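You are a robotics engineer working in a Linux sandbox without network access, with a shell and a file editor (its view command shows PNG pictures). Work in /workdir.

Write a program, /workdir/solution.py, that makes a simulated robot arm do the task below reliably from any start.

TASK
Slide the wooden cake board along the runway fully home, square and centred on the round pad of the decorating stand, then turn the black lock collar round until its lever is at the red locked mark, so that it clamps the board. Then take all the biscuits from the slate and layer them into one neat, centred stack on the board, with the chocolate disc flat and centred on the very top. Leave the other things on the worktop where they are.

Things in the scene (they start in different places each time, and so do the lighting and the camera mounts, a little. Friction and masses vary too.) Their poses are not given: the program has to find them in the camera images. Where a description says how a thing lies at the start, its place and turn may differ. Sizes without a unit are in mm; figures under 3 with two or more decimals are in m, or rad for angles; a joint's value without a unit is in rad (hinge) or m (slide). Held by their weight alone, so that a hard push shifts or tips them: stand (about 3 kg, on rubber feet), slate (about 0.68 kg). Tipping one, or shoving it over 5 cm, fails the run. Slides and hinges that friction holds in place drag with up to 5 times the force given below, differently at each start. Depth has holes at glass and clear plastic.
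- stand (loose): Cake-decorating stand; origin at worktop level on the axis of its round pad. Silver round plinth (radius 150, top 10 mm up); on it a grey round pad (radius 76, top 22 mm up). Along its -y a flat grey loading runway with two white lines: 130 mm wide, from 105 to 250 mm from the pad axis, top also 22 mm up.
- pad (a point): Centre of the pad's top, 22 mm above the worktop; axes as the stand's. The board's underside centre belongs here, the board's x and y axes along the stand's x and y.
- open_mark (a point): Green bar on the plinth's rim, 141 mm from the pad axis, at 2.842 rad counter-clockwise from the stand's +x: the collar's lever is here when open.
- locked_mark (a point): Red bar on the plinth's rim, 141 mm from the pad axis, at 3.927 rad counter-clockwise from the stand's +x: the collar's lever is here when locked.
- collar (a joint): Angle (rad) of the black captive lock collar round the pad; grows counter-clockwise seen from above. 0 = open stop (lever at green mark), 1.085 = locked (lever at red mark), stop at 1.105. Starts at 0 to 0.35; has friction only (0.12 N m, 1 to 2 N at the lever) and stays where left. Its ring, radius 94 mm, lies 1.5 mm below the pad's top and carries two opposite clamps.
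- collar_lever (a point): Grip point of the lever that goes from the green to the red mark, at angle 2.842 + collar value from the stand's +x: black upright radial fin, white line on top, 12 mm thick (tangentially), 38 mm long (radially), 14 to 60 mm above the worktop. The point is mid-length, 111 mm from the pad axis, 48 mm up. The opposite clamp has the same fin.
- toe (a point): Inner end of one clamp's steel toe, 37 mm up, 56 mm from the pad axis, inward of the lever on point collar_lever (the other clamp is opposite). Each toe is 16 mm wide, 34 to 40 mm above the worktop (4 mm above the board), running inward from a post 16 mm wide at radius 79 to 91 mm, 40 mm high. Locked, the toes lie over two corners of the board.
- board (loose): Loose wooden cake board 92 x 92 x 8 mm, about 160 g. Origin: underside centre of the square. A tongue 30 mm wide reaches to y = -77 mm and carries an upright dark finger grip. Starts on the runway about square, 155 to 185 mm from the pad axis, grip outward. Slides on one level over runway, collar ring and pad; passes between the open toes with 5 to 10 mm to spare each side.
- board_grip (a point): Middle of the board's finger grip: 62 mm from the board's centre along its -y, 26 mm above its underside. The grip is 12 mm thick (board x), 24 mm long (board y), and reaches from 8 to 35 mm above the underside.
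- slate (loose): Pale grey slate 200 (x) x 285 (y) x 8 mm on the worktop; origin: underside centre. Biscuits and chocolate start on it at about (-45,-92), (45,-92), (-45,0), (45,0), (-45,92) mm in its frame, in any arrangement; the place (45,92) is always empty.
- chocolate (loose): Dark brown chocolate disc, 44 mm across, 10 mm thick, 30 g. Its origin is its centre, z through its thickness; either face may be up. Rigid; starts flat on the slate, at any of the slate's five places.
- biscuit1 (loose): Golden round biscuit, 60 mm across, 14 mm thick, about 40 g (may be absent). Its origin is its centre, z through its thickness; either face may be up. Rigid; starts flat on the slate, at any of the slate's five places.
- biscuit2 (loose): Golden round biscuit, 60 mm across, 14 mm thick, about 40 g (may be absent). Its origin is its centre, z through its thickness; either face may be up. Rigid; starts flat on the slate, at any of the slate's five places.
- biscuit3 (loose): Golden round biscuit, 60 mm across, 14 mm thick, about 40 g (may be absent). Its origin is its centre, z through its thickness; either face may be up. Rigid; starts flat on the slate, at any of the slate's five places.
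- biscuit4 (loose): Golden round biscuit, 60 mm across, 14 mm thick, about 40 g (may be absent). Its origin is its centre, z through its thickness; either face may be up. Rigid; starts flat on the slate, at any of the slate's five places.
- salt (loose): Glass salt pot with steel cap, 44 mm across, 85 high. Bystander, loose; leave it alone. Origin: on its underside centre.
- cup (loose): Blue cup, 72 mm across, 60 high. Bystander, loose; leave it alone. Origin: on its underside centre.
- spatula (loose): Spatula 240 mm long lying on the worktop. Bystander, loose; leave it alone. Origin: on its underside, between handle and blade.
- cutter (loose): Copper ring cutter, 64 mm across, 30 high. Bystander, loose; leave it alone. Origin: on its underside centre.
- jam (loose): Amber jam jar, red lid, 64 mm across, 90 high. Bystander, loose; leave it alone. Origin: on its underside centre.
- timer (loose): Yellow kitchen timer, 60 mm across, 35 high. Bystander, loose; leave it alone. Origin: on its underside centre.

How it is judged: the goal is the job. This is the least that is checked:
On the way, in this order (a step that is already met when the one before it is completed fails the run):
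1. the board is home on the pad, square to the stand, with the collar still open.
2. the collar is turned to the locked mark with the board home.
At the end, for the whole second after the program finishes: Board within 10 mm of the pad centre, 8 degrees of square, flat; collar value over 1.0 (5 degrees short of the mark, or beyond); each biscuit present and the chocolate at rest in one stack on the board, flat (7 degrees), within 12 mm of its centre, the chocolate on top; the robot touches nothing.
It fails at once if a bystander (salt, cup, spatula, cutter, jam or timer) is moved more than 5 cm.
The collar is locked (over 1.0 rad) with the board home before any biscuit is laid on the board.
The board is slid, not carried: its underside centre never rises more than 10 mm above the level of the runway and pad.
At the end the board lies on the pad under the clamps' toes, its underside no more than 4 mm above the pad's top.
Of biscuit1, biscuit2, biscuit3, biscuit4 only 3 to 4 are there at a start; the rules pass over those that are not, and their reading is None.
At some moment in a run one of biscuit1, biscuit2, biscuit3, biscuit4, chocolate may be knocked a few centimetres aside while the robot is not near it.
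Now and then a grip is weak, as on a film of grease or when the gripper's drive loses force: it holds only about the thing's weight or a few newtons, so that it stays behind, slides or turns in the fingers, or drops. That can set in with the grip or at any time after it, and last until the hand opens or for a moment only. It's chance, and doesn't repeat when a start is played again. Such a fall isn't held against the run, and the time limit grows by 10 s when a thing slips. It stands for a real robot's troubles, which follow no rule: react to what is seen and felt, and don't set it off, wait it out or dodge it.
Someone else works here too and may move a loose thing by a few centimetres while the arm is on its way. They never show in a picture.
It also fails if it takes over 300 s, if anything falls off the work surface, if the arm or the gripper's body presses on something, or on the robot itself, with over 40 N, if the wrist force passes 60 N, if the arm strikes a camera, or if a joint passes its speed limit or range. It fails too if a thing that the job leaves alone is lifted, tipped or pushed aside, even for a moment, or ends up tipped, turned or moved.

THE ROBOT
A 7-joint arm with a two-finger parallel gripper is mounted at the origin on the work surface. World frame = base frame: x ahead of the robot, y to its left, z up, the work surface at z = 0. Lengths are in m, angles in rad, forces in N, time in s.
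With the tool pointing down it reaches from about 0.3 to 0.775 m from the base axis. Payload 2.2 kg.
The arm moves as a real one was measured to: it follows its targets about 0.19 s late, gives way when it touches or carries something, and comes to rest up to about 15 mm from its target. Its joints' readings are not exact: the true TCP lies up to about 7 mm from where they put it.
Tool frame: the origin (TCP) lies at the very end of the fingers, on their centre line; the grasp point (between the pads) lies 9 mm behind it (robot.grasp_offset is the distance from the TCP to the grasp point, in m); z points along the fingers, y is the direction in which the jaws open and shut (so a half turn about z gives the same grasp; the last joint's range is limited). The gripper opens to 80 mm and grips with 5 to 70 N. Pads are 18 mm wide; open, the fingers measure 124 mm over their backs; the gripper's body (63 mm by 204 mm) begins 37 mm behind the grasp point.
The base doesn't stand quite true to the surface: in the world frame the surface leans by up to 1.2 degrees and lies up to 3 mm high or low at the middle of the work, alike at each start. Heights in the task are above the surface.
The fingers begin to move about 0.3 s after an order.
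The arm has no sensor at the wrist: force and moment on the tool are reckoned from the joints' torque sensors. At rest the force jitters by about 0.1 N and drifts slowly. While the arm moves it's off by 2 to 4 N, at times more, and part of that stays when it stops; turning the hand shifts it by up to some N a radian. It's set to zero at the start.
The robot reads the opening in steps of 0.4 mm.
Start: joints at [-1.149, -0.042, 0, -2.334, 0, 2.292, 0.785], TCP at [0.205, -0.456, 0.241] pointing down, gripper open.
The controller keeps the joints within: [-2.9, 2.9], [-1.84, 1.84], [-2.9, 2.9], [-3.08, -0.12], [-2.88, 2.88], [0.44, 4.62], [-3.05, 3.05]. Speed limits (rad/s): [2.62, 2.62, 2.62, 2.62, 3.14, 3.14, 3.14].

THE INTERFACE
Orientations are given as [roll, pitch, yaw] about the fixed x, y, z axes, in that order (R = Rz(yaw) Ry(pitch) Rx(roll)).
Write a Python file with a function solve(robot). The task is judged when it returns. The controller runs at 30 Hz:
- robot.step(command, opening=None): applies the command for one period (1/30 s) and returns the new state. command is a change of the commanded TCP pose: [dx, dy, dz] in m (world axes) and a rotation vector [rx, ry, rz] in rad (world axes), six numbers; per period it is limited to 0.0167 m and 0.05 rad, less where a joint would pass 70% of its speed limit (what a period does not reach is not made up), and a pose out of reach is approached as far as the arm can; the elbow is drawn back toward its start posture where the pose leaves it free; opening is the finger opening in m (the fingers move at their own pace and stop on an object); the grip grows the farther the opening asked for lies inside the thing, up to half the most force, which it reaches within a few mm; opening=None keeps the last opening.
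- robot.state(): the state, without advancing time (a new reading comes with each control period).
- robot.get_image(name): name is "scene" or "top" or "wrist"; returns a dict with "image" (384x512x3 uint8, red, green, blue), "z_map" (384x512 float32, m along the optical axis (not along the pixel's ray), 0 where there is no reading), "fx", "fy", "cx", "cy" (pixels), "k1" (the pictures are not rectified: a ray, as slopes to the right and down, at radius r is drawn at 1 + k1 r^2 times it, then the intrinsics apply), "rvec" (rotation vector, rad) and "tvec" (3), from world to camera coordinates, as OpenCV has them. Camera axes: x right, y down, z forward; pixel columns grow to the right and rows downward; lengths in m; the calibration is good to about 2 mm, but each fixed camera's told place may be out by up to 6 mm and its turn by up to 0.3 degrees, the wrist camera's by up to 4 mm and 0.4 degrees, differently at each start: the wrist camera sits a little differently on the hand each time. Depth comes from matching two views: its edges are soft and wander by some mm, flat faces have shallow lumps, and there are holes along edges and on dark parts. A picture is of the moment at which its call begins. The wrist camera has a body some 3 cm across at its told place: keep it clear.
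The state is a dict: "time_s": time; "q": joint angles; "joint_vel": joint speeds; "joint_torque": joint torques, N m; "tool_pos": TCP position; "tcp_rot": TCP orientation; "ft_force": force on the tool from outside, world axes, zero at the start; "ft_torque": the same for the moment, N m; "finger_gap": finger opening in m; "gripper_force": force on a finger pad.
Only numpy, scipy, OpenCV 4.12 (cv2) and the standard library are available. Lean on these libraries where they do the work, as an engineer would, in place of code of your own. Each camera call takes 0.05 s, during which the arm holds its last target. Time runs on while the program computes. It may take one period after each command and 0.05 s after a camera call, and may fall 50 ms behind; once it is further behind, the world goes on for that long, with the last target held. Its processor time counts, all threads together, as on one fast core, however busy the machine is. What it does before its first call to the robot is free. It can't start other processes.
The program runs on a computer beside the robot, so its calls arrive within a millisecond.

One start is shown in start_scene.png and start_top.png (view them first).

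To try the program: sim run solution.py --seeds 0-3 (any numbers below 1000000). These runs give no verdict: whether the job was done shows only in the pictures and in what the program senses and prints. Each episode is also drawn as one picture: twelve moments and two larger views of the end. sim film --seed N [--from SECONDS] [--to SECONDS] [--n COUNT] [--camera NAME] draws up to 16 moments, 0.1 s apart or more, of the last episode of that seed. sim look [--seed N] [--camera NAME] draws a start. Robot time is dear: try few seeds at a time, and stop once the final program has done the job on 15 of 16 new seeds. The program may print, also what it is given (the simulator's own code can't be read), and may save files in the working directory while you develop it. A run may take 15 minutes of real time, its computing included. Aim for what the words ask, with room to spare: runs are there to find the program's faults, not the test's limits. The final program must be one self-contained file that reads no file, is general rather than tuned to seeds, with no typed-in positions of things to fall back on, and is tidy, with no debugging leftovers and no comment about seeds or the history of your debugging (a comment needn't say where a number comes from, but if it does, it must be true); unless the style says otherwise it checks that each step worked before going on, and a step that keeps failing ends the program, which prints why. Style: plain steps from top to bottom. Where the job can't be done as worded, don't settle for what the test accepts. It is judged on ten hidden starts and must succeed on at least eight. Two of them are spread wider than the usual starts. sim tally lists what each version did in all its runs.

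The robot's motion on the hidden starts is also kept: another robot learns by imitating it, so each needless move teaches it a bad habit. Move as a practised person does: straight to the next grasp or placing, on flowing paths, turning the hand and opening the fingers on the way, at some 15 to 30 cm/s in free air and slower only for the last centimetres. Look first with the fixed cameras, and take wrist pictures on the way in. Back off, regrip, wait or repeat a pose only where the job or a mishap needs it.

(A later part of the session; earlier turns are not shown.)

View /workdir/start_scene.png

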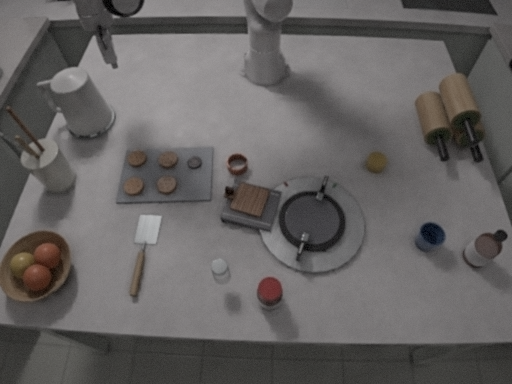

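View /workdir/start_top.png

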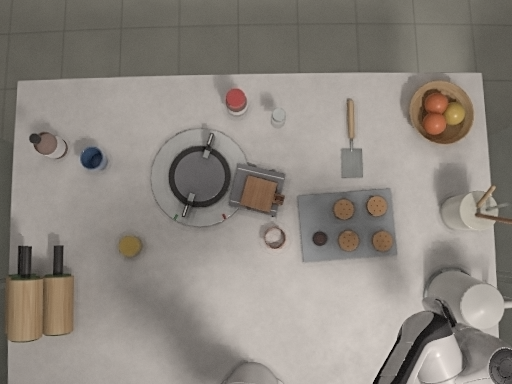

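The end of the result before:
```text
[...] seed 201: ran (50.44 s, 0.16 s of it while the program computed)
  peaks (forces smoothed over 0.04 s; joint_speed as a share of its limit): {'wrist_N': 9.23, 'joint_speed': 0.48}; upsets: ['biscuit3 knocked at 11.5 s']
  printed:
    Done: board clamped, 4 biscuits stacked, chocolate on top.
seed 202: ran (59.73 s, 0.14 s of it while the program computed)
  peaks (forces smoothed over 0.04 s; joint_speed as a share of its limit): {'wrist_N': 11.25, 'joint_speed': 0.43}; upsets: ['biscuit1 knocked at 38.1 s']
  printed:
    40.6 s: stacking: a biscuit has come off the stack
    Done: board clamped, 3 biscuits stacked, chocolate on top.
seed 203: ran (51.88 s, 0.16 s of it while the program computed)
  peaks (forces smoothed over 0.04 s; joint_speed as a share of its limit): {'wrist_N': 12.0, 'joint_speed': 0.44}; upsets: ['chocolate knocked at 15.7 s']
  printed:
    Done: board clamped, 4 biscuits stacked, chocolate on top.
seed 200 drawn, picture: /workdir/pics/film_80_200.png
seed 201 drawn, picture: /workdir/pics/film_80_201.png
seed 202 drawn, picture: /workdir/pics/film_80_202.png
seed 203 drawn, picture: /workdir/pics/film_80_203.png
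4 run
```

```bash
cd /workdir; cat > ends.py <<'E'
import cv2,sys,numpy as np
rows=[]
for f in sys.argv[1:]:
    im=cv2.imread(f);first=cv2.resize(im[:225,:300],(480,360));last=cv2.resize(im[450:675,900:],(480,360))
    row=np.hstack([first,last,cv2.resize(im[675:],(960,360))]);cv2.putText(row,f.split('_')[-1][:-4],(380,30),0,1,(0,255,255),2);rows.append(row)
cv2.imwrite('pics/ends.png',np.vstack(rows))
E
python3 ends.py pics/film_80_20[0-3].png
```

View /workdir/pics/ends.png

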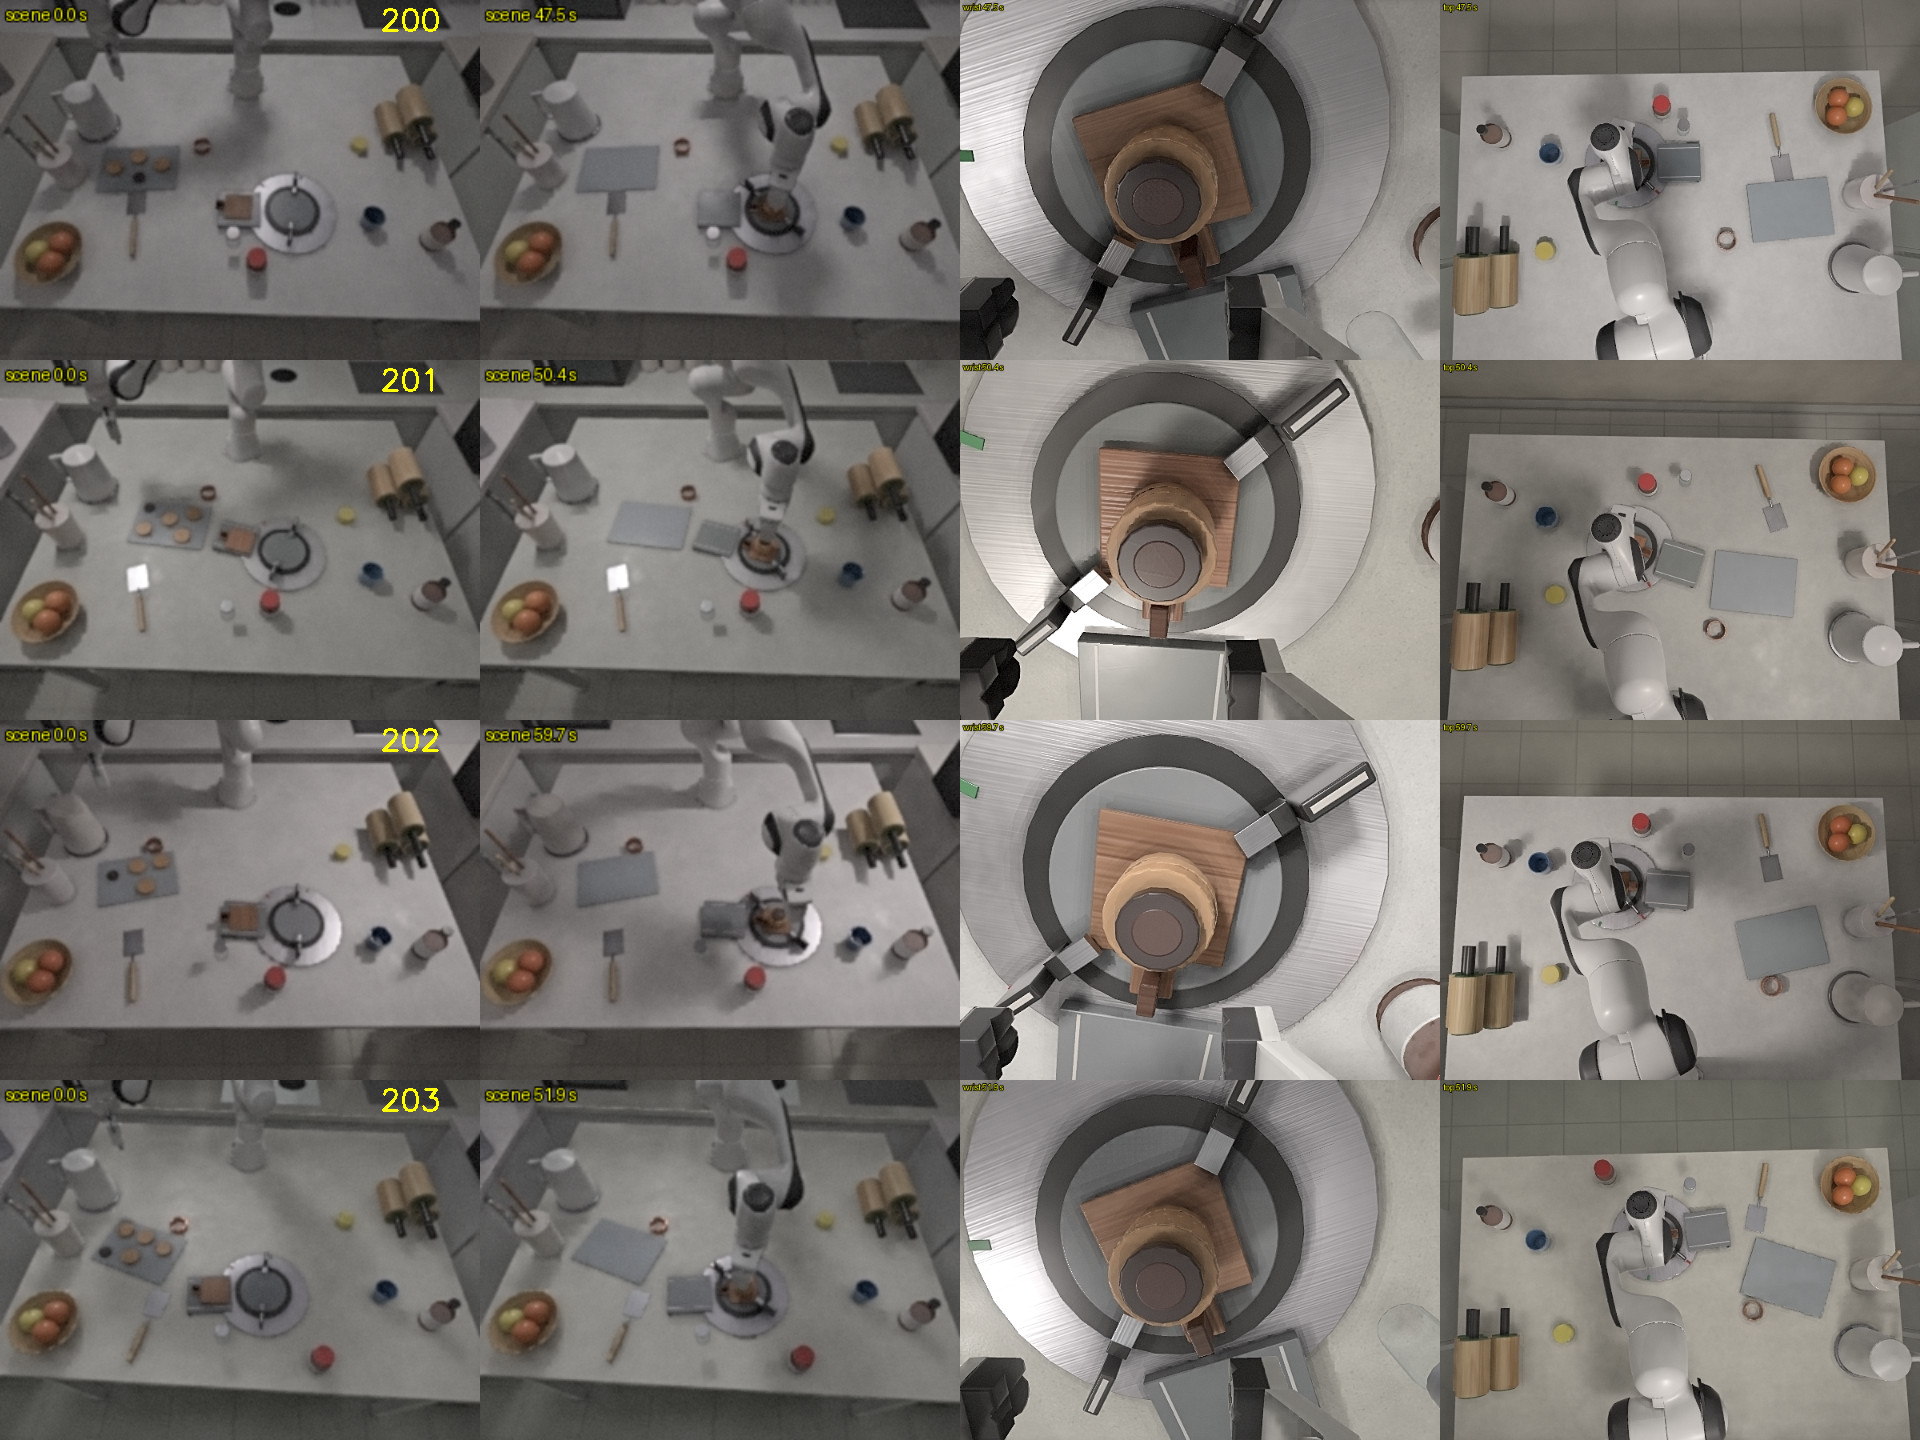

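```bash
cd /workdir; sim run solution.py --seeds 204-207 | tee o.txt; python3 ends.py $(grep -o '/workdir/pics/film[^ ]*png' o.txt)
```

View /workdir/pics/ends.png

```text
seed 204: ran (56.52 s, 0.17 s of it while the program computed)
  peaks (forces smoothed over 0.04 s; joint_speed as a share of its limit): {'wrist_N': 10.72, 'joint_speed': 0.43}; upsets: ['biscuit1 knocked at 27.6 s']
  printed:
    Done: board clamped, 4 biscuits stacked, chocolate on top.
seed 205: ran (55.47 s, 0.17 s of it while the program computed)
  peaks (forces smoothed over 0.04 s; joint_speed as a share of its limit): {'wrist_N': 9.81, 'joint_speed': 0.44}; upsets: ['biscuit1 knocked at 14.4 s']
  printed:
    31.4 s: stacking: it slipped out of the fingers
    Done: board clamped, 4 biscuits stacked, chocolate on top.
seed 206: ran (45.6 s, 0.15 s of it while the program computed)
  peaks (forces smoothed over 0.04 s; joint_speed as a share of its limit): {'wrist_N': 10.05, 'joint_speed': 0.45}
  printed:
    Done: board clamped, 3 biscuits stacked, chocolate on top.
seed 207: ran (83.13 s, 0.15 s of it while the program computed)
  peaks (forces smoothed over 0.04 s; joint_speed as a share of its limit): {'wrist_N': 10.93, 'joint_speed': 0.42}; upsets: ['biscuit4 knocked at 49.1 s']
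  printed:
    51.0 s: stacking: the stack has been upset
    57.9 s: stacking: the stack has been upset
    Done: board clamped, 4 biscuits stacked, chocolate on top.
seed 204 drawn, picture: /workdir/pics/film_84_204.png
seed 205 drawn, picture: /workdir/pics/film_84_205.png
seed 206 drawn, picture: /workdir/pics/film_84_206.png
seed 207 drawn, picture: /workdir/pics/film_84_207.png
4 run
```

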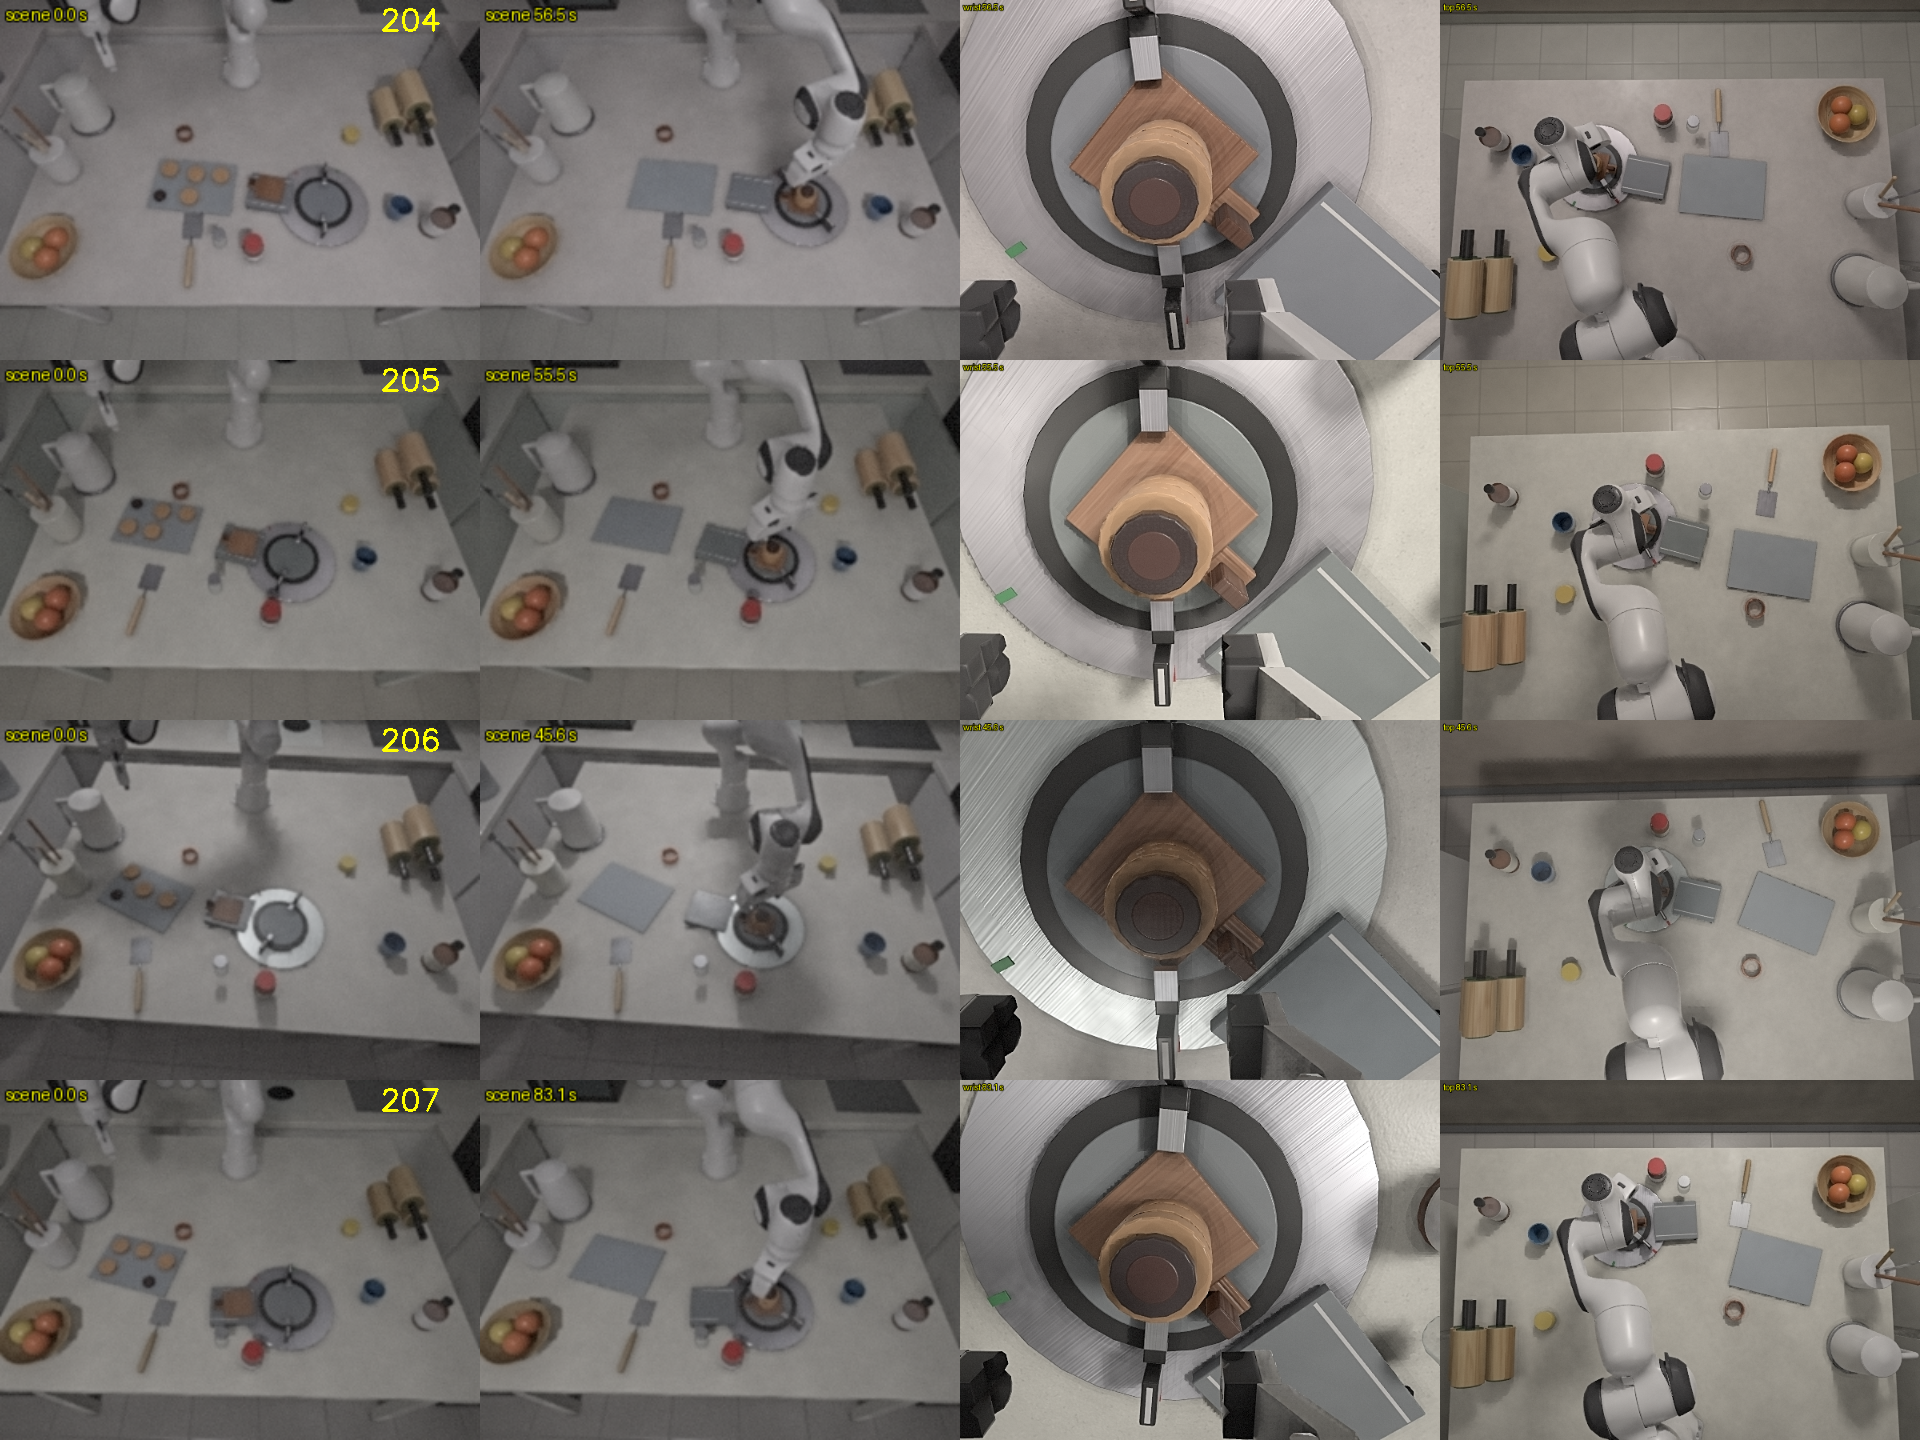

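```bash
cd /workdir; sim run solution.py --seeds 208-211 | tee o.txt; python3 ends.py $(grep -o '/workdir/pics/film[^ ]*png' o.txt)
```

View /workdir/pics/ends.png

```text
seed 208: ran (52.12 s, 0.13 s of it while the program computed)
  peaks (forces smoothed over 0.04 s; joint_speed as a share of its limit): {'wrist_N': 10.2, 'joint_speed': 0.46}; upsets: ['biscuit1 knocked at 33.4 s']
  printed:
    36.3 s: stacking: a disc is missing
    Done: board clamped, 3 biscuits stacked, chocolate on top.
seed 209: ran (58.04 s, 0.16 s of it while the program computed)
  peaks (forces smoothed over 0.04 s; joint_speed as a share of its limit): {'wrist_N': 9.79, 'joint_speed': 0.45}
  printed:
    Done: board clamped, 4 biscuits stacked, chocolate on top.
seed 210: ran (82.65 s, 0.17 s of it while the program computed)
  peaks (forces smoothed over 0.04 s; joint_speed as a share of its limit): {'wrist_N': 10.78, 'joint_speed': 0.5}; upsets: ['biscuit2 knocked at 45.5 s']
  printed:
    50.7 s: stacking: the stack has been upset
    57.8 s: stacking: the stack has been upset
    Done: board clamped, 4 biscuits stacked, chocolate on top.
seed 211: ran (53.61 s, 0.14 s of it while the program computed)
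  peaks (forces smoothed over 0.04 s; joint_speed as a share of its limit): {'wrist_N': 9.94, 'joint_speed': 0.54}; upsets: ['chocolate knocked at 30.0 s']
  printed:
    Done: board clamped, 4 biscuits stacked, chocolate on top.
seed 208 drawn, picture: /workdir/pics/film_88_208.png
seed 209 drawn, picture: /workdir/pics/film_88_209.png
seed 210 drawn, picture: /workdir/pics/film_88_210.png
seed 211 drawn, picture: /workdir/pics/film_88_211.png
4 run
```

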